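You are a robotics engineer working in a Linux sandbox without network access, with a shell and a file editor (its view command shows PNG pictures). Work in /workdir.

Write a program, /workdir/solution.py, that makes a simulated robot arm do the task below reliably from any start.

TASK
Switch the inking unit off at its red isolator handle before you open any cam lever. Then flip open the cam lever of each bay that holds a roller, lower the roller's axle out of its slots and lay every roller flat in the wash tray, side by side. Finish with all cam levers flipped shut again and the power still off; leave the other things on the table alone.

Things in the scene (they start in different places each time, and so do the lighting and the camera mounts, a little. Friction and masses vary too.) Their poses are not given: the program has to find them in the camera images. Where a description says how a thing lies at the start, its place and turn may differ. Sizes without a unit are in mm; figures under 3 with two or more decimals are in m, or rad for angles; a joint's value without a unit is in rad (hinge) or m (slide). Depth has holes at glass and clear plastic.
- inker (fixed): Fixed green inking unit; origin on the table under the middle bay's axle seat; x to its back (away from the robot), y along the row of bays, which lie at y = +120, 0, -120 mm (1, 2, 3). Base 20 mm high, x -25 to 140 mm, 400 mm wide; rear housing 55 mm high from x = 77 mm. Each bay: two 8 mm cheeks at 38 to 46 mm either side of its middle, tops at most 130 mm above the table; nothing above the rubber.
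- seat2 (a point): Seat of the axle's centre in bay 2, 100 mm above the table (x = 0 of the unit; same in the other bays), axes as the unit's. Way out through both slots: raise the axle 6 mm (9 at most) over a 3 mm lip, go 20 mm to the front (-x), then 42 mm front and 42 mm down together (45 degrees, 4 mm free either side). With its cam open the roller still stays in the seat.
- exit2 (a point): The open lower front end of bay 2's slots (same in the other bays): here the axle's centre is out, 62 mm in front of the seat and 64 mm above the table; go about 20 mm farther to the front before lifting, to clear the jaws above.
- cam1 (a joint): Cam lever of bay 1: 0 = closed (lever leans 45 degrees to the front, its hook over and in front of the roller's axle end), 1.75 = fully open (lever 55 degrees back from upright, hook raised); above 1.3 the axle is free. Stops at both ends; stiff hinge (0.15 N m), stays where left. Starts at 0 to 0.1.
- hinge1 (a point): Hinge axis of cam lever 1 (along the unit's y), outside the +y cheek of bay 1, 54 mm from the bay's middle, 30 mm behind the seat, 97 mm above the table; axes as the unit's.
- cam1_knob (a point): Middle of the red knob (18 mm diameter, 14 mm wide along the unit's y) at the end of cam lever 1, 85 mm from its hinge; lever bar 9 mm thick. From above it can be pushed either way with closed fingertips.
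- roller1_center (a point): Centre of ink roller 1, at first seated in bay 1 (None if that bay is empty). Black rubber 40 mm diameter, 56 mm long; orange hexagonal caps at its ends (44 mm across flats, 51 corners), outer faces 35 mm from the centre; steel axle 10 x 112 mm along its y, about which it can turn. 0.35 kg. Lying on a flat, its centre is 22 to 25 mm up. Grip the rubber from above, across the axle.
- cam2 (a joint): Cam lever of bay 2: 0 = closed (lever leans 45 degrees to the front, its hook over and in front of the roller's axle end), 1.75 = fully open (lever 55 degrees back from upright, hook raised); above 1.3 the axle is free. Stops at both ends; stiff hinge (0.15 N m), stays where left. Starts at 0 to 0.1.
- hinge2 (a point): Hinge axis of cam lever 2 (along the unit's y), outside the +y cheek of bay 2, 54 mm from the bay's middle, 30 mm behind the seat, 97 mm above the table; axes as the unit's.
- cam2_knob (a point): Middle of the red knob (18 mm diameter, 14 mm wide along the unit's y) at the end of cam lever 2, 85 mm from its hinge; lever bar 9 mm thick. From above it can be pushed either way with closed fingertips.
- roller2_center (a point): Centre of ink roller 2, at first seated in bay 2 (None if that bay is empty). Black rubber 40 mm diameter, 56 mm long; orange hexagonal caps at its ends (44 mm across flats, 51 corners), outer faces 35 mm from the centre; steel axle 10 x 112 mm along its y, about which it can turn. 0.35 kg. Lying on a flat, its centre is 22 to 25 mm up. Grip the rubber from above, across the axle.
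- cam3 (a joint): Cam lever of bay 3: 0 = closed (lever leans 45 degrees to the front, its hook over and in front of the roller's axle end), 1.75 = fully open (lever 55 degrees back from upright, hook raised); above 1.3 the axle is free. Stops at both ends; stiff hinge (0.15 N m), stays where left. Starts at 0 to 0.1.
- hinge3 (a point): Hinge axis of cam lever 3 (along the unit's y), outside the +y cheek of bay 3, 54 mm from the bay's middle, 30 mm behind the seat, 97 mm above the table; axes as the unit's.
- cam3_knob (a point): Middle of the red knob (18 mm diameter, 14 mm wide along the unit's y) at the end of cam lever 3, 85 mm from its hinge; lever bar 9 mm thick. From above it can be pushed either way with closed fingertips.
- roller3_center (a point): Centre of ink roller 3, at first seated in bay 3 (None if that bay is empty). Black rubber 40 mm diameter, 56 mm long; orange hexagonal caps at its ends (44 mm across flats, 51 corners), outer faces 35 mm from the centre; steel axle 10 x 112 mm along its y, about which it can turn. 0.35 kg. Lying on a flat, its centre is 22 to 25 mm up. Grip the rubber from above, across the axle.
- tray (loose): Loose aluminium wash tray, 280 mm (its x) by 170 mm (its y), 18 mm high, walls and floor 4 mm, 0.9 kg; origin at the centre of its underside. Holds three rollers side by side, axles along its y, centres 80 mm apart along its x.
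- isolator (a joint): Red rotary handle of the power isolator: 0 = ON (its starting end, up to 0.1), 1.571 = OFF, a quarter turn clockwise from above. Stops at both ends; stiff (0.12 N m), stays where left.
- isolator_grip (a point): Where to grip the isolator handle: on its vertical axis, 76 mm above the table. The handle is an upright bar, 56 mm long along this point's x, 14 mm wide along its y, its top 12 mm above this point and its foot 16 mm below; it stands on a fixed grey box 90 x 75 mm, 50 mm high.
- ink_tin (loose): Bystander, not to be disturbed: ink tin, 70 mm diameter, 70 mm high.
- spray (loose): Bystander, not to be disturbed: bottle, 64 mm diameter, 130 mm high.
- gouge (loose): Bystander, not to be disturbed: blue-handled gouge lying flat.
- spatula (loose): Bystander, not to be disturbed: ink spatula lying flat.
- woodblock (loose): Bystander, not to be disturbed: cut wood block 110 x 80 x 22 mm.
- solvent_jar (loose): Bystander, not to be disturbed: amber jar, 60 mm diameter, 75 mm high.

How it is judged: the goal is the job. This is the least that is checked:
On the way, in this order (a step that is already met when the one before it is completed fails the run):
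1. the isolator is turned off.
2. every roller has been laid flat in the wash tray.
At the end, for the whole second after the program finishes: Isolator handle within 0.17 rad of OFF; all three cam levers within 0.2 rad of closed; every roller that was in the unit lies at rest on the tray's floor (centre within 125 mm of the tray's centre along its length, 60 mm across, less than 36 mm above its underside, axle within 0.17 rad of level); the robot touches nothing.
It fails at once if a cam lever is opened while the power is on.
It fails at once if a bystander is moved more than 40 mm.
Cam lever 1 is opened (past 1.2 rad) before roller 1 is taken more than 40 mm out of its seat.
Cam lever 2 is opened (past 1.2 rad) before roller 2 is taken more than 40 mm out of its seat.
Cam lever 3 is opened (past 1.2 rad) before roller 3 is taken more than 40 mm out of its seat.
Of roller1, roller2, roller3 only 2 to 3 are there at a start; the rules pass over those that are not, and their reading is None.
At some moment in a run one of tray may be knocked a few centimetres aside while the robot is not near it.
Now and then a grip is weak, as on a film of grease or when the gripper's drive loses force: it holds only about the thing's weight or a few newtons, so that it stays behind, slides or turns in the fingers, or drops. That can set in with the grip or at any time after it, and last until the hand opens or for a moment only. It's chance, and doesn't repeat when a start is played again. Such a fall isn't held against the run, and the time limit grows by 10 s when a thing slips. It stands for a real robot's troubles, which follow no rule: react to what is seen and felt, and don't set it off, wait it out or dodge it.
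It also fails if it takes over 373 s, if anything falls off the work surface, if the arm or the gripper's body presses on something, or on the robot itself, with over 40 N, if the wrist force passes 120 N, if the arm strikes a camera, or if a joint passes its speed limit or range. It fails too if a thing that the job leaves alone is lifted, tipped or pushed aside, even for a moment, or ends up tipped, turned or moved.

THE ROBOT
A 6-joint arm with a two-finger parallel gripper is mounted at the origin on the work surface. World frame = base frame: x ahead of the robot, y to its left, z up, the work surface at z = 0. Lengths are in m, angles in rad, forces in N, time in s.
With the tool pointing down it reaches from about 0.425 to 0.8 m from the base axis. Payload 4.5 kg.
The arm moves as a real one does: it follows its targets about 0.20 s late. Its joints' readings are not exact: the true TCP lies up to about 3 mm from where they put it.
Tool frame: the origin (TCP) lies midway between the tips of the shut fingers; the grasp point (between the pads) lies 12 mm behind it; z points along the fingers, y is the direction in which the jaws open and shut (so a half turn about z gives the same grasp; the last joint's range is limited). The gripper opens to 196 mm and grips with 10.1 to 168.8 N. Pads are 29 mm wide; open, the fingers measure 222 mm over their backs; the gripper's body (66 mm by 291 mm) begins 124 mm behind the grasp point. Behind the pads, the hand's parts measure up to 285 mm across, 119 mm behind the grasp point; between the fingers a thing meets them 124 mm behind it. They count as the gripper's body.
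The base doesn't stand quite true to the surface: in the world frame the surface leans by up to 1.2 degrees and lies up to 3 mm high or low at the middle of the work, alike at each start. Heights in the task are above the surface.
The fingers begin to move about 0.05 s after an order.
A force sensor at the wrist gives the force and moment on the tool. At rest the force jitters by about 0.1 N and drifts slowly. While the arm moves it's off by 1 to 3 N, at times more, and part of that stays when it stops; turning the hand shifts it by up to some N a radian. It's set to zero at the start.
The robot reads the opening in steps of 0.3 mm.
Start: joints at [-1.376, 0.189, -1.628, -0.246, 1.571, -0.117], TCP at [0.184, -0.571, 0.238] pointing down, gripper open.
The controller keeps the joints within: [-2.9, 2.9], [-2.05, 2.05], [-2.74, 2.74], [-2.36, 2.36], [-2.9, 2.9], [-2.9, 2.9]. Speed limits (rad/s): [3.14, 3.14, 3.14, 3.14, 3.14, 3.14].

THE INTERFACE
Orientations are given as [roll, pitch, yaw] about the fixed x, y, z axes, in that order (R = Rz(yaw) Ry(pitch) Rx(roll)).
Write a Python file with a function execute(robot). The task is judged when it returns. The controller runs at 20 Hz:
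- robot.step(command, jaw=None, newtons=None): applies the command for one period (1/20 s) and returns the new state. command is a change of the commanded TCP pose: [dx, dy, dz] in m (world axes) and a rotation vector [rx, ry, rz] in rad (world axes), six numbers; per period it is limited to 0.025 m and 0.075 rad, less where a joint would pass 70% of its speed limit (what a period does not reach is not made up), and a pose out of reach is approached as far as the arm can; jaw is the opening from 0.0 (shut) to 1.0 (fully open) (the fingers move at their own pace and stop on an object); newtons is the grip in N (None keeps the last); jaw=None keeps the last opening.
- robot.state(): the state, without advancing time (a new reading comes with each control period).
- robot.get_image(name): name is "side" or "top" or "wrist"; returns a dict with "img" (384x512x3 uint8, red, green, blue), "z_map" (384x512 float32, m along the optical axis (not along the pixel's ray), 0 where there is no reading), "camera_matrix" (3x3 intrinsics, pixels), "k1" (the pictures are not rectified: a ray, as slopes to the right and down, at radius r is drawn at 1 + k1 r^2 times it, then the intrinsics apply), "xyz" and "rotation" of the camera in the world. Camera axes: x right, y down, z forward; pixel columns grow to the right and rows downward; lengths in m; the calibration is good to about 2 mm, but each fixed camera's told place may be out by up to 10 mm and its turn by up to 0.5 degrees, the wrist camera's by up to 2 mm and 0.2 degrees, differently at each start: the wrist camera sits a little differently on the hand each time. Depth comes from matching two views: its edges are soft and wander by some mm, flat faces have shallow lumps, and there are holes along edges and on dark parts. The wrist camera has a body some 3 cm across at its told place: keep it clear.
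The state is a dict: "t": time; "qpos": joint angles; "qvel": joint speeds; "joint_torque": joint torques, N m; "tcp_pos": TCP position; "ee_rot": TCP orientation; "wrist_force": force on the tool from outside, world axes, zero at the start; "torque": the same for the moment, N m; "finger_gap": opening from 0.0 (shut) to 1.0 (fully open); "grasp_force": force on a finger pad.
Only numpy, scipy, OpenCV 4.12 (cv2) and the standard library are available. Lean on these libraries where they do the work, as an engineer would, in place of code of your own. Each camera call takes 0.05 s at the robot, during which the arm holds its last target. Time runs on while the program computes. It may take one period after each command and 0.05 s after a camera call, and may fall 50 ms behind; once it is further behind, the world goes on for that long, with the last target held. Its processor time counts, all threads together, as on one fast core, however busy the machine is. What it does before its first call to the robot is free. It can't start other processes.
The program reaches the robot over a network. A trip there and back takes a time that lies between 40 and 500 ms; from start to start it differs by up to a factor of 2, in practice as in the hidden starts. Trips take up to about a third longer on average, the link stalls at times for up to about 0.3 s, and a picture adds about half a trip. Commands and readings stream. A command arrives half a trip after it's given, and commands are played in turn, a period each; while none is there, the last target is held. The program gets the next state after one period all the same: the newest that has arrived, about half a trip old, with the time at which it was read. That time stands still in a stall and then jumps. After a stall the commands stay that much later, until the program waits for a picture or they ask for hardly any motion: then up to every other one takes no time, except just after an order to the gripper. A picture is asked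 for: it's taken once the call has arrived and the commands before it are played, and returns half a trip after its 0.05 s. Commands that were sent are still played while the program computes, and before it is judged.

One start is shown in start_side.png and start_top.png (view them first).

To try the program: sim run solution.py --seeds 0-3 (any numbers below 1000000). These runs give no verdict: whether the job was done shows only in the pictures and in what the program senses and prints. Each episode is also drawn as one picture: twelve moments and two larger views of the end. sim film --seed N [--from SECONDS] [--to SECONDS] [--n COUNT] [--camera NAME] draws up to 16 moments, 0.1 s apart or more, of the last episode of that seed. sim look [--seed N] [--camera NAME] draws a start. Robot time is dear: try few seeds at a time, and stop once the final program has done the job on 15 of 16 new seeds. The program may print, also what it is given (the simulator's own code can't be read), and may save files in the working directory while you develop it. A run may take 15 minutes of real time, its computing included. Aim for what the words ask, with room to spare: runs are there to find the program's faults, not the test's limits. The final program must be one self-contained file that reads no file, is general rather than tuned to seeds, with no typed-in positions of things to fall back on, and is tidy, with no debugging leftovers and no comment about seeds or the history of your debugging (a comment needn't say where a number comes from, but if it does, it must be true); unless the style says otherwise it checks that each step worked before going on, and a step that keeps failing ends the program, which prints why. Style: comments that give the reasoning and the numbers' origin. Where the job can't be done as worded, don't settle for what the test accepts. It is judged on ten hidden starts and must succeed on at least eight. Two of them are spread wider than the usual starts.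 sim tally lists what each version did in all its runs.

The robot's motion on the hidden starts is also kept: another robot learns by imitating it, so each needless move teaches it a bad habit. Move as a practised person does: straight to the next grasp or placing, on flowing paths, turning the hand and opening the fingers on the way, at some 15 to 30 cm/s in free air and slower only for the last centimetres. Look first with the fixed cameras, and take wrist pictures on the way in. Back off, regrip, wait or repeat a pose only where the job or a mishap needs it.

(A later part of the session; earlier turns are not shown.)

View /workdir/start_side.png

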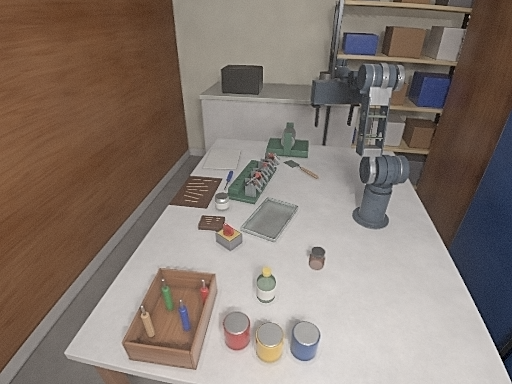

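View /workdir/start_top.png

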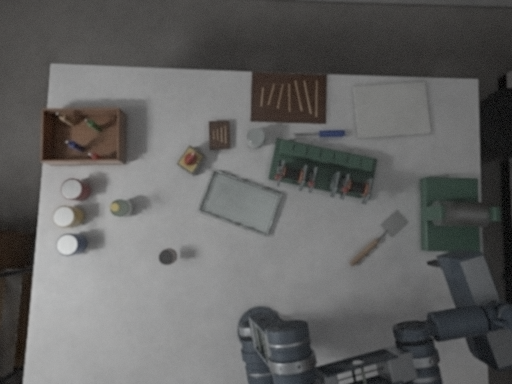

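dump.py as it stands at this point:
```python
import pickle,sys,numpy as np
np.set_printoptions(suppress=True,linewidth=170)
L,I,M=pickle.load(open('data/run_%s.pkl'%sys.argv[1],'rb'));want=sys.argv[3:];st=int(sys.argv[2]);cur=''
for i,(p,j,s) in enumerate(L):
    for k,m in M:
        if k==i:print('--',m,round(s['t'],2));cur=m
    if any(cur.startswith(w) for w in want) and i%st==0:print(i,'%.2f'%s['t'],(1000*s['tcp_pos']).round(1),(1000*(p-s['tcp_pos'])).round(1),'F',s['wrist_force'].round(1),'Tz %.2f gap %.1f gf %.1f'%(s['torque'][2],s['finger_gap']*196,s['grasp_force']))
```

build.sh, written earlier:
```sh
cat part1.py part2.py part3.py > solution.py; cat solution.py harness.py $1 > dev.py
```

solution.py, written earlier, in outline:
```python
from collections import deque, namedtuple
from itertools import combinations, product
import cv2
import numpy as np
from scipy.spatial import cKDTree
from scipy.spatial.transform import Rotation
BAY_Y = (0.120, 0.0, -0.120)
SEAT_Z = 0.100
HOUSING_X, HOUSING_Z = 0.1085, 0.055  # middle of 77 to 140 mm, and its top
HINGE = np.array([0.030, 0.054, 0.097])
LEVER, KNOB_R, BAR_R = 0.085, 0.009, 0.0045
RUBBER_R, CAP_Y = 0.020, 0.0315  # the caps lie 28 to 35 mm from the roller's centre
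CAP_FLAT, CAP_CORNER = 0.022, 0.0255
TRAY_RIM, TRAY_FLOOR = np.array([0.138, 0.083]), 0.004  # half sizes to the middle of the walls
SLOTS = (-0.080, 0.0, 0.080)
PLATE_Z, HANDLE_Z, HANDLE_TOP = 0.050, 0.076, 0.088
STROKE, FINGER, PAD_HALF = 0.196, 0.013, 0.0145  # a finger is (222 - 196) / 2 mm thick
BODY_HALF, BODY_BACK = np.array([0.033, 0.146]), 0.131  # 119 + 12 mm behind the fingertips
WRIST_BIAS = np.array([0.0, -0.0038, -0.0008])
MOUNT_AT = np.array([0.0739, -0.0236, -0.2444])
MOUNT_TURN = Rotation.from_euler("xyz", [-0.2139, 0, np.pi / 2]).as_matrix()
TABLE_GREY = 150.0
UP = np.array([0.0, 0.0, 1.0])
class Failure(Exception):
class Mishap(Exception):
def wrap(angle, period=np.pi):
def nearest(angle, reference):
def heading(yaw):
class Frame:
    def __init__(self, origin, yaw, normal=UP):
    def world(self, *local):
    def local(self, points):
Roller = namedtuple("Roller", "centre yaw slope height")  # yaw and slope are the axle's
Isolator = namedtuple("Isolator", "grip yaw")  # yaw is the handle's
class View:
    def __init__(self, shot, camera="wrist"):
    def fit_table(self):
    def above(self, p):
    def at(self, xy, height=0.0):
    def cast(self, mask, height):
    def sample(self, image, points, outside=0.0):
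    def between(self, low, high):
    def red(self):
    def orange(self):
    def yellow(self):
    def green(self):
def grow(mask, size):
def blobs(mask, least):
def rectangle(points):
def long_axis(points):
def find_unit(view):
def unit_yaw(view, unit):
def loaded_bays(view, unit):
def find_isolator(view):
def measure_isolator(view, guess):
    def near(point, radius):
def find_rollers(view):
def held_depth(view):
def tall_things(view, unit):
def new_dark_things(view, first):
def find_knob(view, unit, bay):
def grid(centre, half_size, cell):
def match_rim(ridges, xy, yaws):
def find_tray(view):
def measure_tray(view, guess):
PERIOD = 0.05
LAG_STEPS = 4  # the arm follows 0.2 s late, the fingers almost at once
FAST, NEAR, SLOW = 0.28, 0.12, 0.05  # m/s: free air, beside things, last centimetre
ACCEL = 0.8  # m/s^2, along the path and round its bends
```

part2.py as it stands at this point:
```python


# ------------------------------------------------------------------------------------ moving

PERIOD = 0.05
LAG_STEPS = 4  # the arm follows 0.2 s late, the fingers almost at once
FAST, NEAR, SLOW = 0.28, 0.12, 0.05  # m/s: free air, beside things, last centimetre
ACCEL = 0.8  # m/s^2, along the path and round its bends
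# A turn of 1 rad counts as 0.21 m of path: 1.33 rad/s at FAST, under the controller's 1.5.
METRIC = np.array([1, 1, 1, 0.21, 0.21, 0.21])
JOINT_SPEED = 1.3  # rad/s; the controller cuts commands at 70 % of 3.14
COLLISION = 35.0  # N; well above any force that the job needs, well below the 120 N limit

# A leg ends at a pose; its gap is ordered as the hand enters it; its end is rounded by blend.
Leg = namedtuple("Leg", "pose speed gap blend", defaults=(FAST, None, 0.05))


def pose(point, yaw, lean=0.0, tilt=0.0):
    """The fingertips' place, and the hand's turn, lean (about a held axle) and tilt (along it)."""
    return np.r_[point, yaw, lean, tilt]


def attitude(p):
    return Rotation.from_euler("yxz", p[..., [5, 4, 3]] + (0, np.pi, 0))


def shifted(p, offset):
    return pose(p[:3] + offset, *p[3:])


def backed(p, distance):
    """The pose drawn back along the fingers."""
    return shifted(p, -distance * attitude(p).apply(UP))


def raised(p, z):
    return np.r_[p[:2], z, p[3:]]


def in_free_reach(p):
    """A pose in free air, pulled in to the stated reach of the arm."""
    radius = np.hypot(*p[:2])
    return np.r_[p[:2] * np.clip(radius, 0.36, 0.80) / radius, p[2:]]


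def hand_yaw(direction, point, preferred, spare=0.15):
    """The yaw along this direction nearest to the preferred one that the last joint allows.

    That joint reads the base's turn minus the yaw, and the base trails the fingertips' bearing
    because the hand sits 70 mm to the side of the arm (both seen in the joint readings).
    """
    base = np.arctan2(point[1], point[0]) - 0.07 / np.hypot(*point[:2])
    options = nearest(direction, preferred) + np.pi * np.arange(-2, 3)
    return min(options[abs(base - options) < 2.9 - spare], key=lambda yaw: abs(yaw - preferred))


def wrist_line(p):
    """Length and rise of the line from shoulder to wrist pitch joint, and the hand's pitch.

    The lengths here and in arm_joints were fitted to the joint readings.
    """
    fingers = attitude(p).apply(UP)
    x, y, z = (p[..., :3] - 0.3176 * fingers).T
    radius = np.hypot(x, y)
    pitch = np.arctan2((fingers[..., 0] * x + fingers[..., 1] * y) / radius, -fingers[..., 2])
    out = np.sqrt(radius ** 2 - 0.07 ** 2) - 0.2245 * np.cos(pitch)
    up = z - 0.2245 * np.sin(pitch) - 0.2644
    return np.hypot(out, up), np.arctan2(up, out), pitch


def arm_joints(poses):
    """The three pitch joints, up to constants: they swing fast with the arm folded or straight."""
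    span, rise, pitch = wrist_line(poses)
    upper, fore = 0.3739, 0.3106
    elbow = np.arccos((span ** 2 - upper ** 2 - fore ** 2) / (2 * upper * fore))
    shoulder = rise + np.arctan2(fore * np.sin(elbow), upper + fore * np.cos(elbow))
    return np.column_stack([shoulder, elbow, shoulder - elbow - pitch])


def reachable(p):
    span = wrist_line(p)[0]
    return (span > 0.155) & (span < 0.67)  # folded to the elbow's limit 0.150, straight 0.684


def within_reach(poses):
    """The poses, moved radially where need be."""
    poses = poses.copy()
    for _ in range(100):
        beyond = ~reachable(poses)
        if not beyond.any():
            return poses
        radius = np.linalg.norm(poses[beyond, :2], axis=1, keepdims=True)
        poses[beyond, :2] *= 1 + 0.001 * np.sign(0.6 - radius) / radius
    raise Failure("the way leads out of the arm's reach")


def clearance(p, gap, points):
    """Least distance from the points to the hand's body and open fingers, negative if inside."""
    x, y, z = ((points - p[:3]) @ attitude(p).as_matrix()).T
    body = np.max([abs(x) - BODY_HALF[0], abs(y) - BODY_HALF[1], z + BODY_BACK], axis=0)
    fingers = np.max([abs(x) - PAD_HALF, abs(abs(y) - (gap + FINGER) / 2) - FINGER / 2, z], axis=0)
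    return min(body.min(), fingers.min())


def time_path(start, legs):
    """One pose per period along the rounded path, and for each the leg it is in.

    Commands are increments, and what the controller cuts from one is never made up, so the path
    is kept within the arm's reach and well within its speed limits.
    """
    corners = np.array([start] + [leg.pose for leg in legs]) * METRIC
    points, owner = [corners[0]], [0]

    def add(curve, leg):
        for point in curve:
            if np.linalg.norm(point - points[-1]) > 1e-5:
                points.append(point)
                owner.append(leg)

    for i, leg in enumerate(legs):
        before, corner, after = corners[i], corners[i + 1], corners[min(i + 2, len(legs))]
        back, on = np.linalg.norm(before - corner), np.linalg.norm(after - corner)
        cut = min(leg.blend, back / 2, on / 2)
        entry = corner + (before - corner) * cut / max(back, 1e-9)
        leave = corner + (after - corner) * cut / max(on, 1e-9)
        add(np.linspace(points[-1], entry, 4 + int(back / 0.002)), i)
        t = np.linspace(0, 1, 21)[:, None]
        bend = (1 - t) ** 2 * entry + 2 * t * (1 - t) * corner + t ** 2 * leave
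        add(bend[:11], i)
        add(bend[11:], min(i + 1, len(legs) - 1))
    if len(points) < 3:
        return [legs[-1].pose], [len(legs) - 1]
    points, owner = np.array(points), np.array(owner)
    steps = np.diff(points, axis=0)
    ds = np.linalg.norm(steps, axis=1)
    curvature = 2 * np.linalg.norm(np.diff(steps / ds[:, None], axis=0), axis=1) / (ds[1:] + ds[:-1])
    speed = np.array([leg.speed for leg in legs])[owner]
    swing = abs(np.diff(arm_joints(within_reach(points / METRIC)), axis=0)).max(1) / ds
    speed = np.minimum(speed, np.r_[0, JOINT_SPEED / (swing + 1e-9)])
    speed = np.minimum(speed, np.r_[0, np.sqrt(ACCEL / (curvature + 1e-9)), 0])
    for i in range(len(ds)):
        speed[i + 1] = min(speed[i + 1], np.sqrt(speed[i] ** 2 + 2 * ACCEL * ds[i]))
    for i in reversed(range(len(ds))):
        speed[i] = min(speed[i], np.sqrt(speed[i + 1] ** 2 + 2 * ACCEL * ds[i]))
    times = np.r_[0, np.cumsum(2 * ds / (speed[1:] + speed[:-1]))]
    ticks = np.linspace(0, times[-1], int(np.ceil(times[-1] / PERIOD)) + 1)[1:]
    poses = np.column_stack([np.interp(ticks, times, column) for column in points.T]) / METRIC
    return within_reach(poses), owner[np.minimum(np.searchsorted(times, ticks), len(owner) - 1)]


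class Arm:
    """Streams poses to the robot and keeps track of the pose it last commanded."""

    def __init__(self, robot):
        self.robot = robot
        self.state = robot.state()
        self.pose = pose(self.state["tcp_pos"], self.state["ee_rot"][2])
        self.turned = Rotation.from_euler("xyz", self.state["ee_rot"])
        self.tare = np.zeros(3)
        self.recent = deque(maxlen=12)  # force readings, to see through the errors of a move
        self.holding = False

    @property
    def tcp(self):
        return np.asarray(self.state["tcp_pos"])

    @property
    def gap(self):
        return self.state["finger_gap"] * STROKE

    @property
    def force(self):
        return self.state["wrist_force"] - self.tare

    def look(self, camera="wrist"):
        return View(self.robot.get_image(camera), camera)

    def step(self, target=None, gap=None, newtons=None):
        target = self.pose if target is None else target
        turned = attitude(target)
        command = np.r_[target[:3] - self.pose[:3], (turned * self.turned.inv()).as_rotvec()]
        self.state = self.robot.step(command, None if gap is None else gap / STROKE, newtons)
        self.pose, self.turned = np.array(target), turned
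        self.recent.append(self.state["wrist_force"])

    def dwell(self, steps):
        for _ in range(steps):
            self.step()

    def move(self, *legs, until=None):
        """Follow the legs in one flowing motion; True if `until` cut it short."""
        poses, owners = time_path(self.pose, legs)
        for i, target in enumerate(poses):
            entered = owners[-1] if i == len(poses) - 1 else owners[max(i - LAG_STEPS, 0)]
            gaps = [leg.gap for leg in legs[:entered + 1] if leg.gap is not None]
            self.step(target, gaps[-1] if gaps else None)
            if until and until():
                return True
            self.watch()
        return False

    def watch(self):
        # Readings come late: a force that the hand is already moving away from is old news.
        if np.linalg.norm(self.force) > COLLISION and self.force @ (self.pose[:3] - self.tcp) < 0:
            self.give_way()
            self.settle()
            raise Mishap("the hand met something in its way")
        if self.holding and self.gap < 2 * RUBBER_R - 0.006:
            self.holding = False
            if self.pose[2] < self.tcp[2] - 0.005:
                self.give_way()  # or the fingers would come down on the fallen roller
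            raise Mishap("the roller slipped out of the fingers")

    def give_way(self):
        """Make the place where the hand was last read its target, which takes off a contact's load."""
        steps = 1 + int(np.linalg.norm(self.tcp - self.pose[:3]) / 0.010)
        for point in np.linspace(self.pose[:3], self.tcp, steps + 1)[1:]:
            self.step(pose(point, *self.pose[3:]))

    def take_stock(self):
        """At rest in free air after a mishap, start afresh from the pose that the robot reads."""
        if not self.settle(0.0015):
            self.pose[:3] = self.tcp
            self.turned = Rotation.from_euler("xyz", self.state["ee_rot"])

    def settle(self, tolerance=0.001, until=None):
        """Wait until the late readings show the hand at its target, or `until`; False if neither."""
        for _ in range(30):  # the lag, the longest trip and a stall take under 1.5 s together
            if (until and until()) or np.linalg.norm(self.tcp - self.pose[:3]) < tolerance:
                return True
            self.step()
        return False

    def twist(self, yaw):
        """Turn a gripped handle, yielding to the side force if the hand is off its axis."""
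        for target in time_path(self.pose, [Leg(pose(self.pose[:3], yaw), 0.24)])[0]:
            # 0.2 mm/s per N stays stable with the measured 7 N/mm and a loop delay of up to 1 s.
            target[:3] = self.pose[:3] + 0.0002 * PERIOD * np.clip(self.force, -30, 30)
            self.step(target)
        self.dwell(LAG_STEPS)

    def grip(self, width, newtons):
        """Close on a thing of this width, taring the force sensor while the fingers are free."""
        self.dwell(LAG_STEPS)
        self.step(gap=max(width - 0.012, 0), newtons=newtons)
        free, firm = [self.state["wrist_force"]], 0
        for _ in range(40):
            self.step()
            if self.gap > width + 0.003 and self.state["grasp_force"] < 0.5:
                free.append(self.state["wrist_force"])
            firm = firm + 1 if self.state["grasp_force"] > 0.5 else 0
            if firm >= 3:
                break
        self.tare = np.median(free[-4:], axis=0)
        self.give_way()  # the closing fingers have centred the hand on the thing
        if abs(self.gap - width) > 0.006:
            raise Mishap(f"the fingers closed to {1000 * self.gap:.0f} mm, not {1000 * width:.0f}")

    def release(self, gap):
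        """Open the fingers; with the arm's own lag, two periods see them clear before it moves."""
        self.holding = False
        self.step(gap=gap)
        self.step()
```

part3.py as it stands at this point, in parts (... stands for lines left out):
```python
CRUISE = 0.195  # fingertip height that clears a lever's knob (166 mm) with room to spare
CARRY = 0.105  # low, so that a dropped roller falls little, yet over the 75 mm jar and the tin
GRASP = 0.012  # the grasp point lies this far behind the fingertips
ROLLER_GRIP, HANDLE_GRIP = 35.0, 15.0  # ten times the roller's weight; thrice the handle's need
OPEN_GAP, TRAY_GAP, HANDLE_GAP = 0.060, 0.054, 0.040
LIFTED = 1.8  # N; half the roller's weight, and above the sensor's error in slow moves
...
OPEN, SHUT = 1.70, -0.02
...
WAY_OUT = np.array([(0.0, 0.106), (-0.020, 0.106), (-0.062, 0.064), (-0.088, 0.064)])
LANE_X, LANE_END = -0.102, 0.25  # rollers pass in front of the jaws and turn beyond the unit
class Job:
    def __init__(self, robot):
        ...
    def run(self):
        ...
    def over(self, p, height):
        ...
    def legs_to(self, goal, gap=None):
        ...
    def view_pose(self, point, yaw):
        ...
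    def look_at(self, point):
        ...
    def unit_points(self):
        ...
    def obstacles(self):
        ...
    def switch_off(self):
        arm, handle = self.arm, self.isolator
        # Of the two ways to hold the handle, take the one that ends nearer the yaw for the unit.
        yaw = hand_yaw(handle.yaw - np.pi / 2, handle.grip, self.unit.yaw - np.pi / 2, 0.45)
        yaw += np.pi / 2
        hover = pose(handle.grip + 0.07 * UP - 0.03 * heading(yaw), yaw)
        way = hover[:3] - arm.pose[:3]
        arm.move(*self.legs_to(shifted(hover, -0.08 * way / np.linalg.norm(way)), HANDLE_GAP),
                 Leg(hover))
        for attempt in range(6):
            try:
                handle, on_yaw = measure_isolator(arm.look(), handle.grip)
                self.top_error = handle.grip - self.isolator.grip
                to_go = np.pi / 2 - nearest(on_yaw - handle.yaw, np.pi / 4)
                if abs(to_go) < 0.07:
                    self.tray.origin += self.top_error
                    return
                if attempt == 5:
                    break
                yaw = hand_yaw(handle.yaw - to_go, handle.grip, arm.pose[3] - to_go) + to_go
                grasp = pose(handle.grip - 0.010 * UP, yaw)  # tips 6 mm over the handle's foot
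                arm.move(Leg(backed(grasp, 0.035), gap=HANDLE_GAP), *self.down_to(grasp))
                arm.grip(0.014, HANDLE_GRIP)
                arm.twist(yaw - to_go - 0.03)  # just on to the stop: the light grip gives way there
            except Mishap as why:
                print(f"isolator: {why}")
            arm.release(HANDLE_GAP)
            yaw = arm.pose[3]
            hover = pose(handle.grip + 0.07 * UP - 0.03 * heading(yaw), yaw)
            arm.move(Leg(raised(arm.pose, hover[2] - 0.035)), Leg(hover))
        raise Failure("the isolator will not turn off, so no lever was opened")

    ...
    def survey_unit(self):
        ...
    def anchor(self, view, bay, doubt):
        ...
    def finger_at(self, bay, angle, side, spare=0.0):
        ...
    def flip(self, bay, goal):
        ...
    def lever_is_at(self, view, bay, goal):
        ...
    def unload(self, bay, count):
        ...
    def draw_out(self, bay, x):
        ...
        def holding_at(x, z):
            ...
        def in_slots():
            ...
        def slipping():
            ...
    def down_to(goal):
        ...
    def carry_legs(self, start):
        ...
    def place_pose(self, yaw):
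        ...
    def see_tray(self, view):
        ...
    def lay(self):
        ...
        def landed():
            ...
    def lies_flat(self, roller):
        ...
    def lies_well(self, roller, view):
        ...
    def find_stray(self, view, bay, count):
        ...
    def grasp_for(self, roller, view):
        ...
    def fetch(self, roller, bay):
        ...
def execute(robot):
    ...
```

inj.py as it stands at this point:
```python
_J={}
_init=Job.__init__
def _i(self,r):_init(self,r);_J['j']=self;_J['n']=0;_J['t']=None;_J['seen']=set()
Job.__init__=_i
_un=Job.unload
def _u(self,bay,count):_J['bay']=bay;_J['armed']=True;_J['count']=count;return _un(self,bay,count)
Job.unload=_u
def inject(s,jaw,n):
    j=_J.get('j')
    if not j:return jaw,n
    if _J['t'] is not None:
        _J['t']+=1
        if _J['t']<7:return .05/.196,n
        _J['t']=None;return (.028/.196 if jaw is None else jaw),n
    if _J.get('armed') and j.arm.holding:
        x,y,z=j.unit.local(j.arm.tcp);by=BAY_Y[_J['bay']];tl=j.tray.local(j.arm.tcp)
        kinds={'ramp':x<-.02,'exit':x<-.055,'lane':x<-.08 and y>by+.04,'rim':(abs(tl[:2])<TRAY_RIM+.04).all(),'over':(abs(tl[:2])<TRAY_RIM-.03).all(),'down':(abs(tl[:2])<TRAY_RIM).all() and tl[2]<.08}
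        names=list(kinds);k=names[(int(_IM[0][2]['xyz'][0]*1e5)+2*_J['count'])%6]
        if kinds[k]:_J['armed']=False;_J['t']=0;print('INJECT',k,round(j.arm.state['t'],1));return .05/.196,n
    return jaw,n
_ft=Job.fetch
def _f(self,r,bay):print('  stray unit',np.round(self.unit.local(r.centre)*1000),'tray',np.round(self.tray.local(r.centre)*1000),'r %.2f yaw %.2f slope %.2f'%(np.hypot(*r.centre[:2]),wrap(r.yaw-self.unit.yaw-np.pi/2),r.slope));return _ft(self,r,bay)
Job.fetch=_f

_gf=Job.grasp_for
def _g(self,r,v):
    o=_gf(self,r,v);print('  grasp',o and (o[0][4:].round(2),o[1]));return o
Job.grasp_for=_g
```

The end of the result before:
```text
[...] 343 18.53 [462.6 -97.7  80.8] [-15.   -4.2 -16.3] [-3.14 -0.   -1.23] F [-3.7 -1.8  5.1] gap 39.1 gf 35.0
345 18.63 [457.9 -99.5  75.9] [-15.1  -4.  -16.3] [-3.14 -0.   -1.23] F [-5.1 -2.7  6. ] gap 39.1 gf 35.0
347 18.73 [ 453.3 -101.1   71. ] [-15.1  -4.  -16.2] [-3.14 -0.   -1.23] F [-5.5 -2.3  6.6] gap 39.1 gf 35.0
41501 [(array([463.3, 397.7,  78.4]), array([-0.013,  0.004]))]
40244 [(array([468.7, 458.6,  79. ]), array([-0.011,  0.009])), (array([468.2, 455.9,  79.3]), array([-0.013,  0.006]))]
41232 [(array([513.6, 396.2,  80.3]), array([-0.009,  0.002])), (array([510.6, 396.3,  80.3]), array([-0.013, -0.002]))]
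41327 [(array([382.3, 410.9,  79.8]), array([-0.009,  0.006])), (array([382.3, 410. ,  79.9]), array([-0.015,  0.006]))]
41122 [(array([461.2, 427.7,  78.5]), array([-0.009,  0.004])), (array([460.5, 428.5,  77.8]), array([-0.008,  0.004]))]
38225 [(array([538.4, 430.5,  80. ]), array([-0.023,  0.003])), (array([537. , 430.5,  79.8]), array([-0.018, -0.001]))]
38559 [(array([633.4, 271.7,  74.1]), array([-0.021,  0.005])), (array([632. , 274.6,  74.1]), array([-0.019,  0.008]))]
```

```bash
cd /workdir; python dump.py 38225 1 grip place_pose | awk '$1>305 && $1<335'| cut -c1-110; sim tally | tail -12
```

```text
306 16.68 [494.3 -85.5  87.8] [-0.1  0.5 -1.5] F [-0.2  0.2  0.1] Tz -0.01 gap 49.5 gf 0.0
307 16.73 [494.2 -85.5  87.5] [-0.   0.6 -1.1] F [-5.2 -6.9 -2.2] Tz 0.03 gap 39.6 gf 7.8
308 16.78 [494.4 -85.5  87.5] [-0.2  0.6 -1.1] F [-1.2  0.5  3.4] Tz -0.01 gap 39.1 gf 35.0
309 16.83 [494.5 -85.6  87.4] [-0.3  0.6 -1.1] F [-1.7  0.7  4.2] Tz 0.00 gap 39.1 gf 35.0
310 16.88 [494.6 -85.6  87.4] [-0.1  0.   0. ] F [-1.7  0.7  4.9] Tz -0.01 gap 39.1 gf 35.0
311 16.93 [494.6 -85.6  87.4] [-0.1  0.   1. ] F [-0.3 -0.2  2.8] Tz -0.02 gap 39.1 gf 35.0
312 16.98 [494.6 -85.6  87.3] [-0.1  0.   3.1] F [-0.1 -0.4  2.9] Tz -0.01 gap 39.1 gf 35.0
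313 17.03 [494.6 -85.6  87.3] [-0.1  0.   5.3] F [0.3 0.1 2.5] Tz -0.01 gap 39.1 gf 35.0
314 17.07 [494.6 -85.6  87.3] [-0.1  0.   6.2] F [ 1.1 -0.1  2.7] Tz -0.01 gap 39.1 gf 35.0
315 17.13 [494.3 -85.5  87.2] [ 0.2 -0.1  6.3] F [ 1.5 -0.7  1.5] Tz -0.01 gap 39.1 gf 35.0
316 17.18 [493.7 -85.3  87.3] [ 0.8 -0.3  6.2] F [ 0.2 -0.4 -2.2] Tz -0.00 gap 39.1 gf 35.0
317 17.23 [493.  -85.1  87.7] [ 1.5 -0.5  5.7] F [-1.  -0.3 -3.7] Tz -0.01 gap 39.1 gf 35.0
318 17.27 [492.9 -85.1  88.7] [ 1.6 -0.5  4.8] F [-0.7 -0.1 -3.7] Tz -0.00 gap 39.1 gf 35.0
319 17.33 [493.3 -85.2  90.2] [ 1.2 -0.4  3.2] F [-0.3 -0.3 -3.3] Tz -0.01 gap 39.1 gf 35.0
320 17.38 [493.7 -85.3  91.3] [ 0.8 -0.3  2.1] F [-0.   0.3 -3.3] Tz -0.01 gap 39.1 gf 35.0
321 17.43 [493.9 -85.4  92. ] [-0.3 -0.6  1.5] F [-0.7  0.2 -3.5] Tz -0.00 gap 39.1 gf 35.0
322 17.48 [494.1 -85.4  92.6] [-1.9 -1.   0.8] F [-0.5 -0.2 -3.5] Tz -0.00 gap 39.1 gf 35.0
323 17.53 [494.2 -85.5  93. ] [-3.9 -1.6  0.5] F [-0.5  0.  -3.1] Tz -0.00 gap 39.1 gf 35.0
324 17.58 [494.3 -85.5  93.3] [-5.8 -2.3  0.3] F [-0.2 -0.1 -2.8] Tz -0.00 gap 39.1 gf 35.0
325 17.63 [494.3 -85.6  93.6] [-7.7 -2.8 -0.1] F [ 0.   0.3 -2.9] Tz -0.01 gap 39.1 gf 35.0
326 17.68 [494.2 -85.9  94. ] [-9.4 -3.2 -0.4] F [ 1.2 -0.1 -3.8] Tz -0.00 gap 39.1 gf 35.0
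327 17.73 [493.1 -86.3  94. ] [-10.2  -3.5  -0.5] F [ 1.1 -0.3 -4. ] Tz -0.01 gap 39.1 gf 35.0
328 17.78 [491.6 -86.7  93.9] [-10.6  -3.7  -0.3] F [ 0.7  0.2 -2.5] Tz 0.00 gap 39.1 gf 35.0
329 17.82 [490.4 -87.2  93.9] [-11.2  -4.   -0.3] F [ 0.2  0.3 -2.7] Tz -0.00 gap 39.1 gf 35.0
330 17.88 [489.1 -87.5  94.1] [-11.8  -4.3  -0.5] F [ 5.   1.4 -2.4] Tz -0.10 gap 39.1 gf 35.0
331 17.93 [488.3 -87.8  95. ] [-12.8  -4.7  -1.9] F [7.3 2.7 0.8] Tz -0.04 gap 39.1 gf 35.0
332 17.98 [487.4 -88.3  95.7] [-14.1  -4.9  -4.7] F [7.6 3.6 3.5] Tz -0.00 gap 39.1 gf 35.0
333 18.03 [486.2 -89.1  96.4] [-15.3  -4.9  -7.7] F [5.7 2.6 7.6] Tz 0.02 gap 39.1 gf 35.0
334 18.08 [484.6 -90.   96.7] [-16.1  -4.8 -10.5] F [2.6 2.1 9.6] Tz 0.00 gap 39.1 gf 35.0
version 1, cap.py: 6 runs, on seeds 0-5; peak wrist force 0 N, highest fall 0 mm, largest shift of a thing to be left alone 0 mm
version 2, ex1.py: 4 runs, on seeds 0-3; peak wrist force 0 N, highest fall 0 mm, largest shift of a thing to be left alone 0 mm
version 3, ex1.py: 4 runs, on seeds 0-3; peak wrist force 2 N, highest fall 0 mm, largest shift of a thing to be left alone 0 mm
version 4, dev.py: 2 runs, on seeds 0-1; peak wrist force 36 N, highest fall 0 mm, largest shift of a thing to be left alone 0 mm
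version 5, dev.py: 3 runs, on seeds 0-2; peak wrist force 94 N, highest fall 0 mm, largest shift of a thing to be left alone 0 mm
version 6, dev.py: 2 runs, on seeds 1-2; peak wrist force 53 N, highest fall 0 mm, largest shift of a thing to be left alone 0 mm
version 7, dev.py: 4 runs, on seeds 0-3; peak wrist force 36 N, highest fall 0 mm, largest shift of a thing to be left alone 4 mm
version 8, dev.py: 4 runs, on seeds 1-4; peak wrist force 121 N, highest fall 72 mm, largest shift of a thing to be left alone 0 mm
version 9, dev.py: 4 runs, on seeds 1-3,5; peak wrist force 82 N, highest fall 72 mm, largest shift of a thing to be left alone 0 mm
version 10, dev.py: 5 runs, on seeds 2,6-7,13,17; peak wrist force 29 N, highest fall 72 mm, largest shift of a thing to be left alone 0 mm
version 11, dev.py: 8 runs, on seeds 11,13-14,17-18,20-22; peak wrist force 37 N, highest fall 0 mm, largest shift of a thing to be left alone 0 mm
The program as it stands hasn't run.
```

```bash
cd /workdir; python - <<'E'
from solution import *
import pickle
L,I,M=pickle.load(open('data/run_40082.pkl','rb'))
J=[x[2]['img'][:290,:,::-1] for x in I[1:]];J+=[J[0]*0]*(12-len(J))
cv2.imwrite('a.png',np.vstack([np.hstack(J[i:i+4]) for i in (0,4,8)]))
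E
sim film --seed 0 --n 16 --camera top
```

View /workdir/a.png

View /workdir/pics/film_25_0.png

```text
picture: /workdir/pics/part_2_0.png
```

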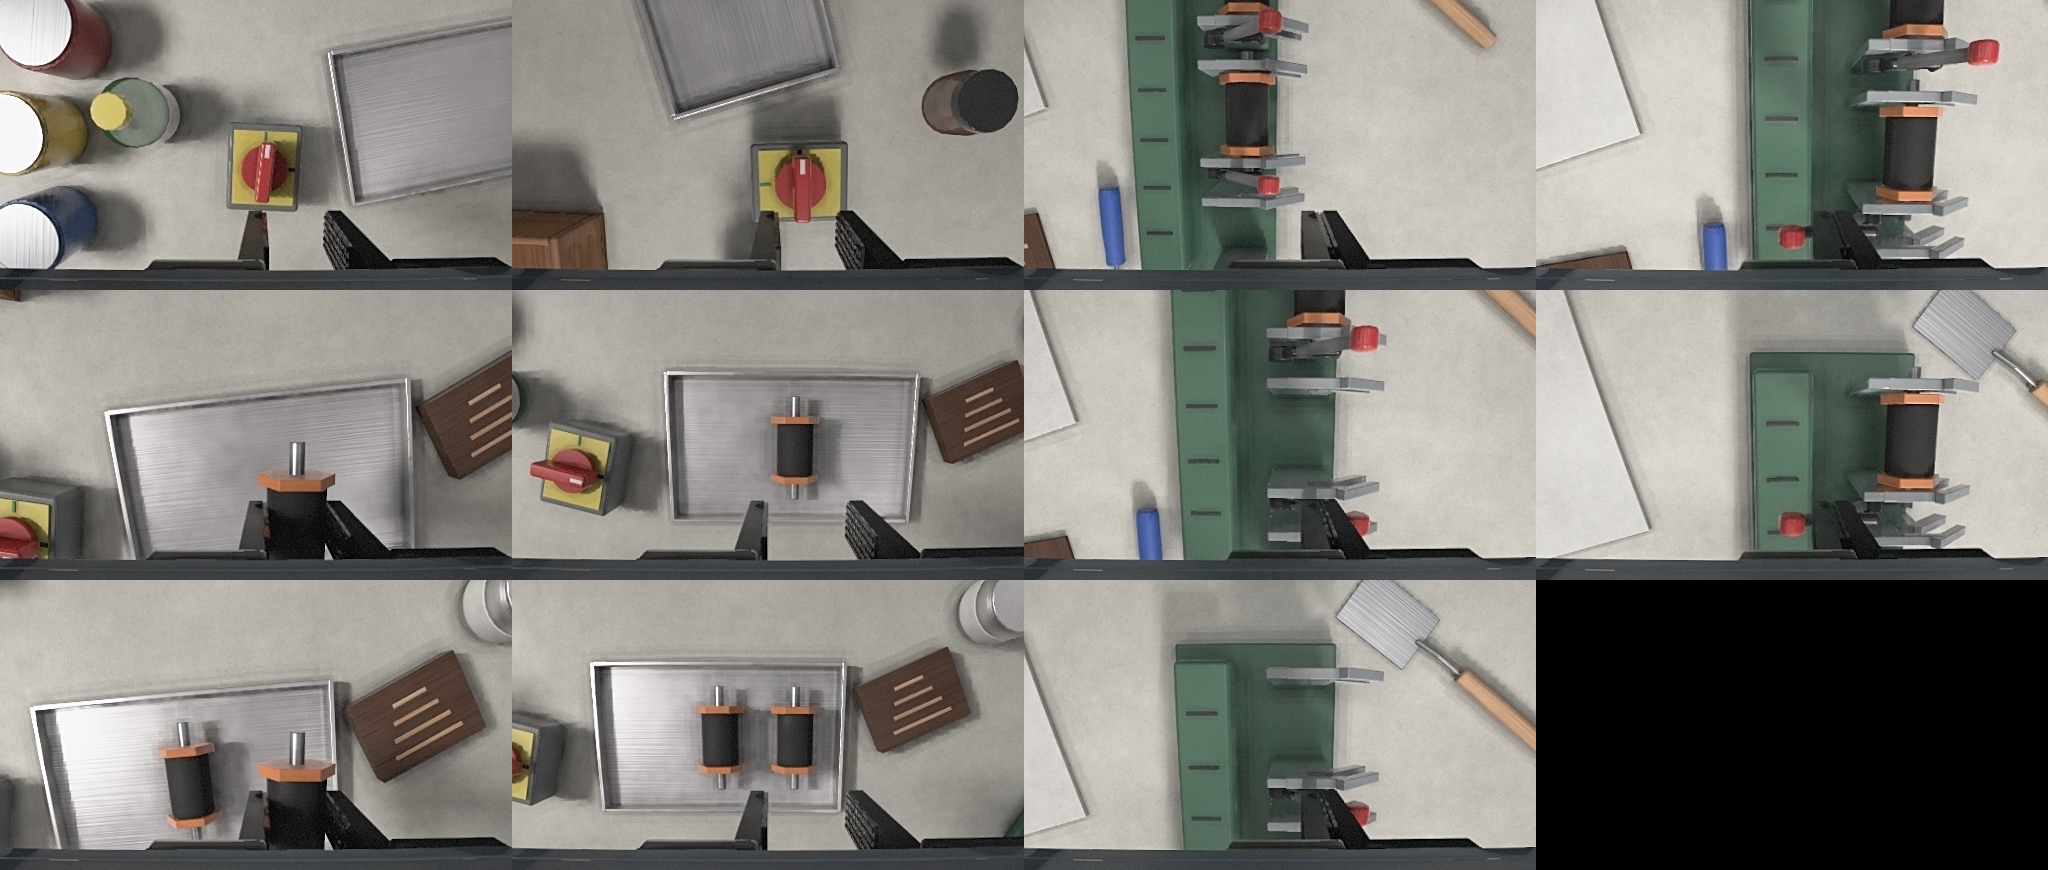

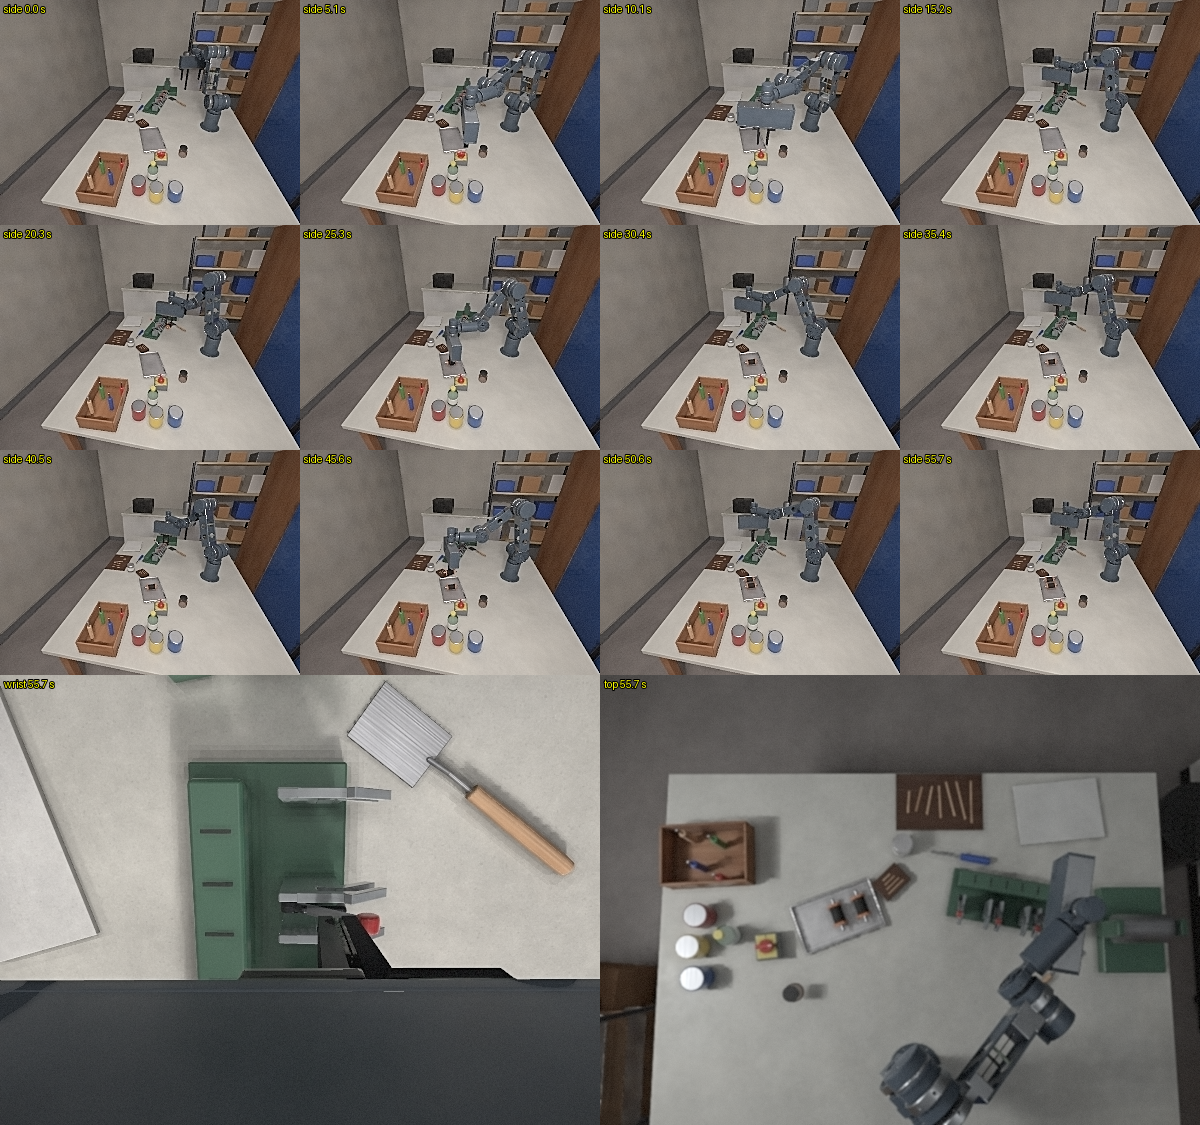

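```bash
cd /workdir; python - <<'E'
from solution import *
import pickle
np.set_printoptions(suppress=True,precision=1)
L,I,M=pickle.load(open('data/run_40082.pkl','rb'));top=View(I[0][2],'top');t=find_tray(top)
def wood(v):
    m=(v.hue<20)&(v.sat>50)&v.between(.012,.032)&(np.linalg.norm(v.points[...,:2]-[.59,.07],axis=-1)<.1);b=blobs(m,100)
    if b:c,y,l,w=rectangle(v.cast(max(b,key=lambda b:len(b[0])),.022));return c*1000,round(y,2),round(l*1000),round(w*1000)
print('top',t.origin*1000,t.yaw,wood(top))
for i,n,sh in I[1:]:
    v=View(sh);T=measure_tray(v,t);print(round(L[i][2]['t'],1),T and (T.origin*1000,round(T.yaw,3)),wood(v))
E
```

```text
top [505.  260.   11.2] 1.8849555921538759 (array([617.4,  79. ]), np.float64(2.35), 102, 73)
5.0 (array([493.9, 266.9,   1.5]), np.float64(1.917)) None
9.4 (array([493.9, 266.9,   1.9]), np.float64(1.917)) None
13.0 None None
15.7 None None
23.6 (array([495.8, 266.9,   2. ]), np.float64(1.917)) (array([603.8,  87.2]), np.float64(2.33), 97, 79)
26.6 (array([495.9, 266.9,   1.6]), np.float64(1.917)) (array([608.9,  80.3]), np.float64(2.34), 114, 79)
32.2 None None
35.6 None None
45.3 (array([497.9, 267. ,   2. ]), np.float64(1.917)) (array([610.9,  79.7]), np.float64(2.34), 111, 79)
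48.2 (array([495.9, 266.9,   1.7]), np.float64(1.917)) (array([610.4,  79.5]), np.float64(2.34), 111, 79)
53.8 None None
```

```bash
cd /workdir; python - <<'E'
s=open('part2.py').read()
s=s.replace('''            # 0.2 mm/s per N stays stable with the measured 7 N/mm and a loop delay of up to 1 s.
            target[:3] = self.pose[:3] + 0.0002 *''','''            # 0.05 mm/s per N is stable with the arm's measured 25 N/mm and a loop delay of 1 s.
            target[:3] = self.pose[:3] + 0.00005 *''')
s=s.replace('''        # Readings come late: a force that the hand is already moving away from is old news.
        if np.linalg.norm(self.force) > COLLISION and self.force @ (self.pose[:3] - self.tcp) < 0:
''','''        # Readings come late. A force that the hand is already moving away from is old news, and so
        # is one that comes through a grip which has since been let go.
        stale = (self.force @ (self.pose[:3] - self.tcp) > 0
                 or (self.letting_go and self.state["grasp_force"] > 0))
        self.letting_go = self.letting_go and self.state["grasp_force"] > 0
        if np.linalg.norm(self.force) > COLLISION and not stale:
''').replace('''        stale = (self.force @ (self.pose[:3] - self.tcp) > 0
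                 or (self.letting_go and self.state["grasp_force"] > 0))
        self.letting_go = self.letting_go and self.state["grasp_force"] > 0
''','''        self.letting_go = self.letting_go and self.state["grasp_force"] > 0.5
        stale = self.letting_go or self.force @ (self.pose[:3] - self.tcp) > 0
''')
s=s.replace('''        self.holding = False

    @property''','''        self.holding = self.letting_go = False

    @property''').replace('''        self.holding = False
        self.step(gap=gap)''','''        self.holding, self.letting_go = False, True
        self.step(gap=gap)''')
s=s.replace("spare=0.15","spare=0.12")
open('part2.py','w').write(s)
s=open('part3.py').read()
s=s.replace("np.pi / 2, 0.45)","np.pi / 2, 0.3)")
open('part3.py','w').write(s)
s=open('inj.py').read()
s=s.replace("names=list(kinds);k=names[(int(_IM[0][2]['xyz'][0]*1e5)+2*_J['count'])%6]","m=.06+.025*((int(_IM[0][2]['xyz'][0]*1e5)+_J['count'])%4);k='rim%.3f'%m;kinds={k:x<-.07 and (abs(tl[:2])<TRAY_RIM+m).all() or (y>.2 and (abs(tl[:2])<TRAY_RIM+m).all())}")
open('inj2.py','w').write(s)
E
sh build.sh; sim run dev.py --seeds 0,13 | grep -v drawn; sh build.sh inj2.py; sim run dev.py --seeds 8,9,10,12; sim tally | tail -3
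```

```text
seed 0: ran (54.0 s)
  peaks (forces smoothed over 0.04 s; joint_speed as a share of its limit): {'wrist_N': 10.9, 'joint_speed': 0.36}
  printed:
    Done: power off, rollers in the tray, levers shut.
    key 40082
    L2=1.60 d10.6 laid[-0.0] L2=0.07 L3=1.61 d10.3 laid[0.0, -80.0] L3=0.06
    {'switch_off': 5, 'grip': 6, 'twist': 10, 'release': 10, 'survey_unit': 4, 'flip': 5, 'draw_out': 4, 'place_pose': 7, 'lever_is_at': 3}
seed 13: ran (49.43 s)
  peaks (forces smoothed over 0.04 s; joint_speed as a share of its limit): {'wrist_N': 35.78, 'joint_speed': 0.4}
  printed:
    Done: power off, rollers in the tray, levers shut.
    key 41501
    L1=1.62 d9.9 laid[-0.0] L1=0.02 L2=1.60 d10.5 laid[-1.0, -80.0] L2=0.02
    {'switch_off': 4, 'grip': 41, 'twist': 36, 'release': 32, 'survey_unit': 4, 'flip': 5, 'draw_out': 8, 'place_pose': 10, 'lever_is_at': 6}
2 run
seed 8: ran (64.76 s, 0.06 s of it while the program computed)
  peaks (forces smoothed over 0.04 s; joint_speed as a share of its limit): {'wrist_N': 16.38, 'joint_speed': 0.36}
  printed:
    INJECT rim0.085 20.6
    roller 1: the roller slipped out of the fingers
      grasp (array([0., 0.]), 0.012)
      grasp (array([0., 0.]), 0.012)
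      stray unit [  7. 359.  25.] tray [-12.  11.  26.] r 0.50 yaw -0.90 slope 0.00
      grasp (array([0., 0.]), 0.012)
    INJECT rim0.110 46.1
    roller 2: the roller slipped out of the fingers
      stray unit [-42. 264.  21.] tray [ 16. 148.  23.] r 0.45 yaw -0.06 slope -0.01
      grasp (array([0., 0.]), 0.012)
    Done: power off, rollers in the tray, levers shut.
    key 41252
    L1=1.63 d-32.9 laid[-12.0] d11.4 laid[-1.0] L1=0.05 L2=1.66 d0.0 tray(True,34) laid[-1.0] d11.0 laid[1.0, -80.0] L2=0.04
    {'switch_off': 5, 'grip': 9, 'twist': 11, 'release': 17, 'survey_unit': 4, 'flip': 5, 'draw_out': 4, 'place_pose': 9, 'fetch': 4, 'lay': 1, 'lever_is_at': 3}
seed 9: ran (89.62 s, 0.05 s of it while the program computed)
  peaks (forces smoothed over 0.04 s; joint_speed as a share of its limit): {'wrist_N': 22.35, 'joint_speed': 0.36}
  printed:
    INJECT rim0.085 18.7
    roller 1: the roller slipped out of the fingers
      stray unit [-126.  117.   21.] tray [-221. -108.   22.] r 0.40 yaw 0.01 slope -0.00
      grasp (array([0., 0.]), 0.012)
    roller 1: the roller slipped out of the fingers
      stray unit [-126.  104.   21.] tray [-230. -118.   22.] r 0.40 yaw 0.04 slope 0.02
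      grasp (array([0., 0.]), 0.012)
    INJECT rim0.110 47.4
    roller 2: the roller slipped out of the fingers
      stray unit [-131.  134.   22.] tray [-189.  -84.   22.] r 0.40 yaw 0.34 slope -0.04
      grasp (array([ 0. , -0.3]), 0.012)
    INJECT rim0.135 71.0
    roller 3: the roller slipped out of the fingers
      stray unit [-113.   66.   22.] tray [-219. -148.   22.] r 0.40 yaw -0.05 slope 0.00
      grasp (array([0. , 0.3]), 0.012)
    Done: power off, rollers in the tray, levers shut.
    key 39364
    L1=1.59 laid[] tray(False,0) laid[] d10.0 laid[1.0] L1=0.06 L2=1.59 tray(True,26) laid[1.0] d7.5 laid[3.0, -79.0] L2=0.06 L3=1.59 laid[-80.0, 3.0] d11.5 laid[81.0, 4.0, -80.0] L3=0.05
    {'switch_off': 4, 'grip': 15, 'twist': 22, 'release': 20, 'survey_unit': 3, 'flip': 5, 'draw_out': 3, 'place_pose': 10, 'fetch': 3, 'lever_is_at': 3}
seed 10: ran (82.04 s, 0.07 s of it while the program computed)
  peaks (forces smoothed over 0.04 s; joint_speed as a share of its limit): {'wrist_N': 22.17, 'joint_speed': 0.42}
  printed:
    INJECT rim0.135 21.5
    roller 1: the roller slipped out of the fingers
      stray unit [-115.  320.   22.] tray [-48. 160.  24.] r 0.37 yaw -0.21 slope -0.00
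      grasp (array([-0.1,  0. ]), 0.012)
    INJECT rim0.060 46.6
    roller 2: the roller slipped out of the fingers
    INJECT rim0.085 63.9
    roller 3: the roller slipped out of the fingers
      stray unit [-137.  385.   21.] tray [  5. 147.  23.] r 0.36 yaw -0.59 slope -0.02
      grasp (array([-0.1,  0. ]), 0.012)
    Done: power off, rollers in the tray, levers shut.
    key 41790
    L1=1.64 laid[] d11.3 laid[-3.0] L1=0.08 L2=1.64 d0.0 laid[-4.0, -70.0] L2=0.05 L3=1.65 tray(True,22) laid[-70.0, -4.0] d11.3 laid[-3.0, 77.0, -70.0] L3=0.04
    {'switch_off': 3, 'grip': 21, 'twist': 22, 'release': 8, 'survey_unit': 3, 'flip': 5, 'draw_out': 5, 'place_pose': 10, 'fetch': 4, 'lay': 2, 'lever_is_at': 4}
seed 12: ran (79.72 s, 0.07 s of it while the program computed)
  peaks (forces smoothed over 0.04 s; joint_speed as a share of its limit): {'wrist_N': 18.85, 'joint_speed': 0.36}
  printed:
    INJECT rim0.135 20.0
    roller 1: the roller slipped out of the fingers
      stray unit [ 41. 322.  21.] tray [ 77. 172.  23.] r 0.55 yaw -0.32 slope 0.00
      grasp (array([0.1, 0. ]), 0.012)
    INJECT rim0.060 44.9
    roller 2: the roller slipped out of the fingers
      stray unit [226. 278.  29.] tray [-106.  116.   32.] r 0.73 yaw -0.54 slope 0.28
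      grasp (array([0., 0.]), 0.012)
    INJECT rim0.085 70.0
    roller 3: the roller slipped out of the fingers
    Done: power off, rollers in the tray, levers shut.
    key 39806
    L1=1.59 tray(True,38) laid[] d11.2 laid[1.0] L1=0.07 L2=1.63 d0.0 laid[-1.0] d11.3 laid[-0.0, -83.0] L2=0.04 L3=1.64 d0.0 laid[88.0, 1.0, -81.0] L3=0.04
    {'switch_off': 4, 'grip': 8, 'twist': 19, 'release': 18, 'survey_unit': 3, 'flip': 5, 'draw_out': 4, 'place_pose': 16, 'fetch': 4, 'lay': 1, 'lever_is_at': 3}
seed 8 drawn, picture: /workdir/pics/film_52_8.png
seed 9 drawn, picture: /workdir/pics/film_52_9.png
seed 10 drawn, picture: /workdir/pics/film_52_10.png
seed 12 drawn, picture: /workdir/pics/film_52_12.png
4 run
version 12, dev.py: 2 runs, on seeds 0,13; peak wrist force 36 N, highest fall 0 mm, largest shift of a thing to be left alone 4 mm
version 13, dev.py: 4 runs, on seeds 8-10,12; peak wrist force 22 N, highest fall 82 mm, largest shift of a thing to be left alone 4 mm
The program as it stands hasn't run.
```

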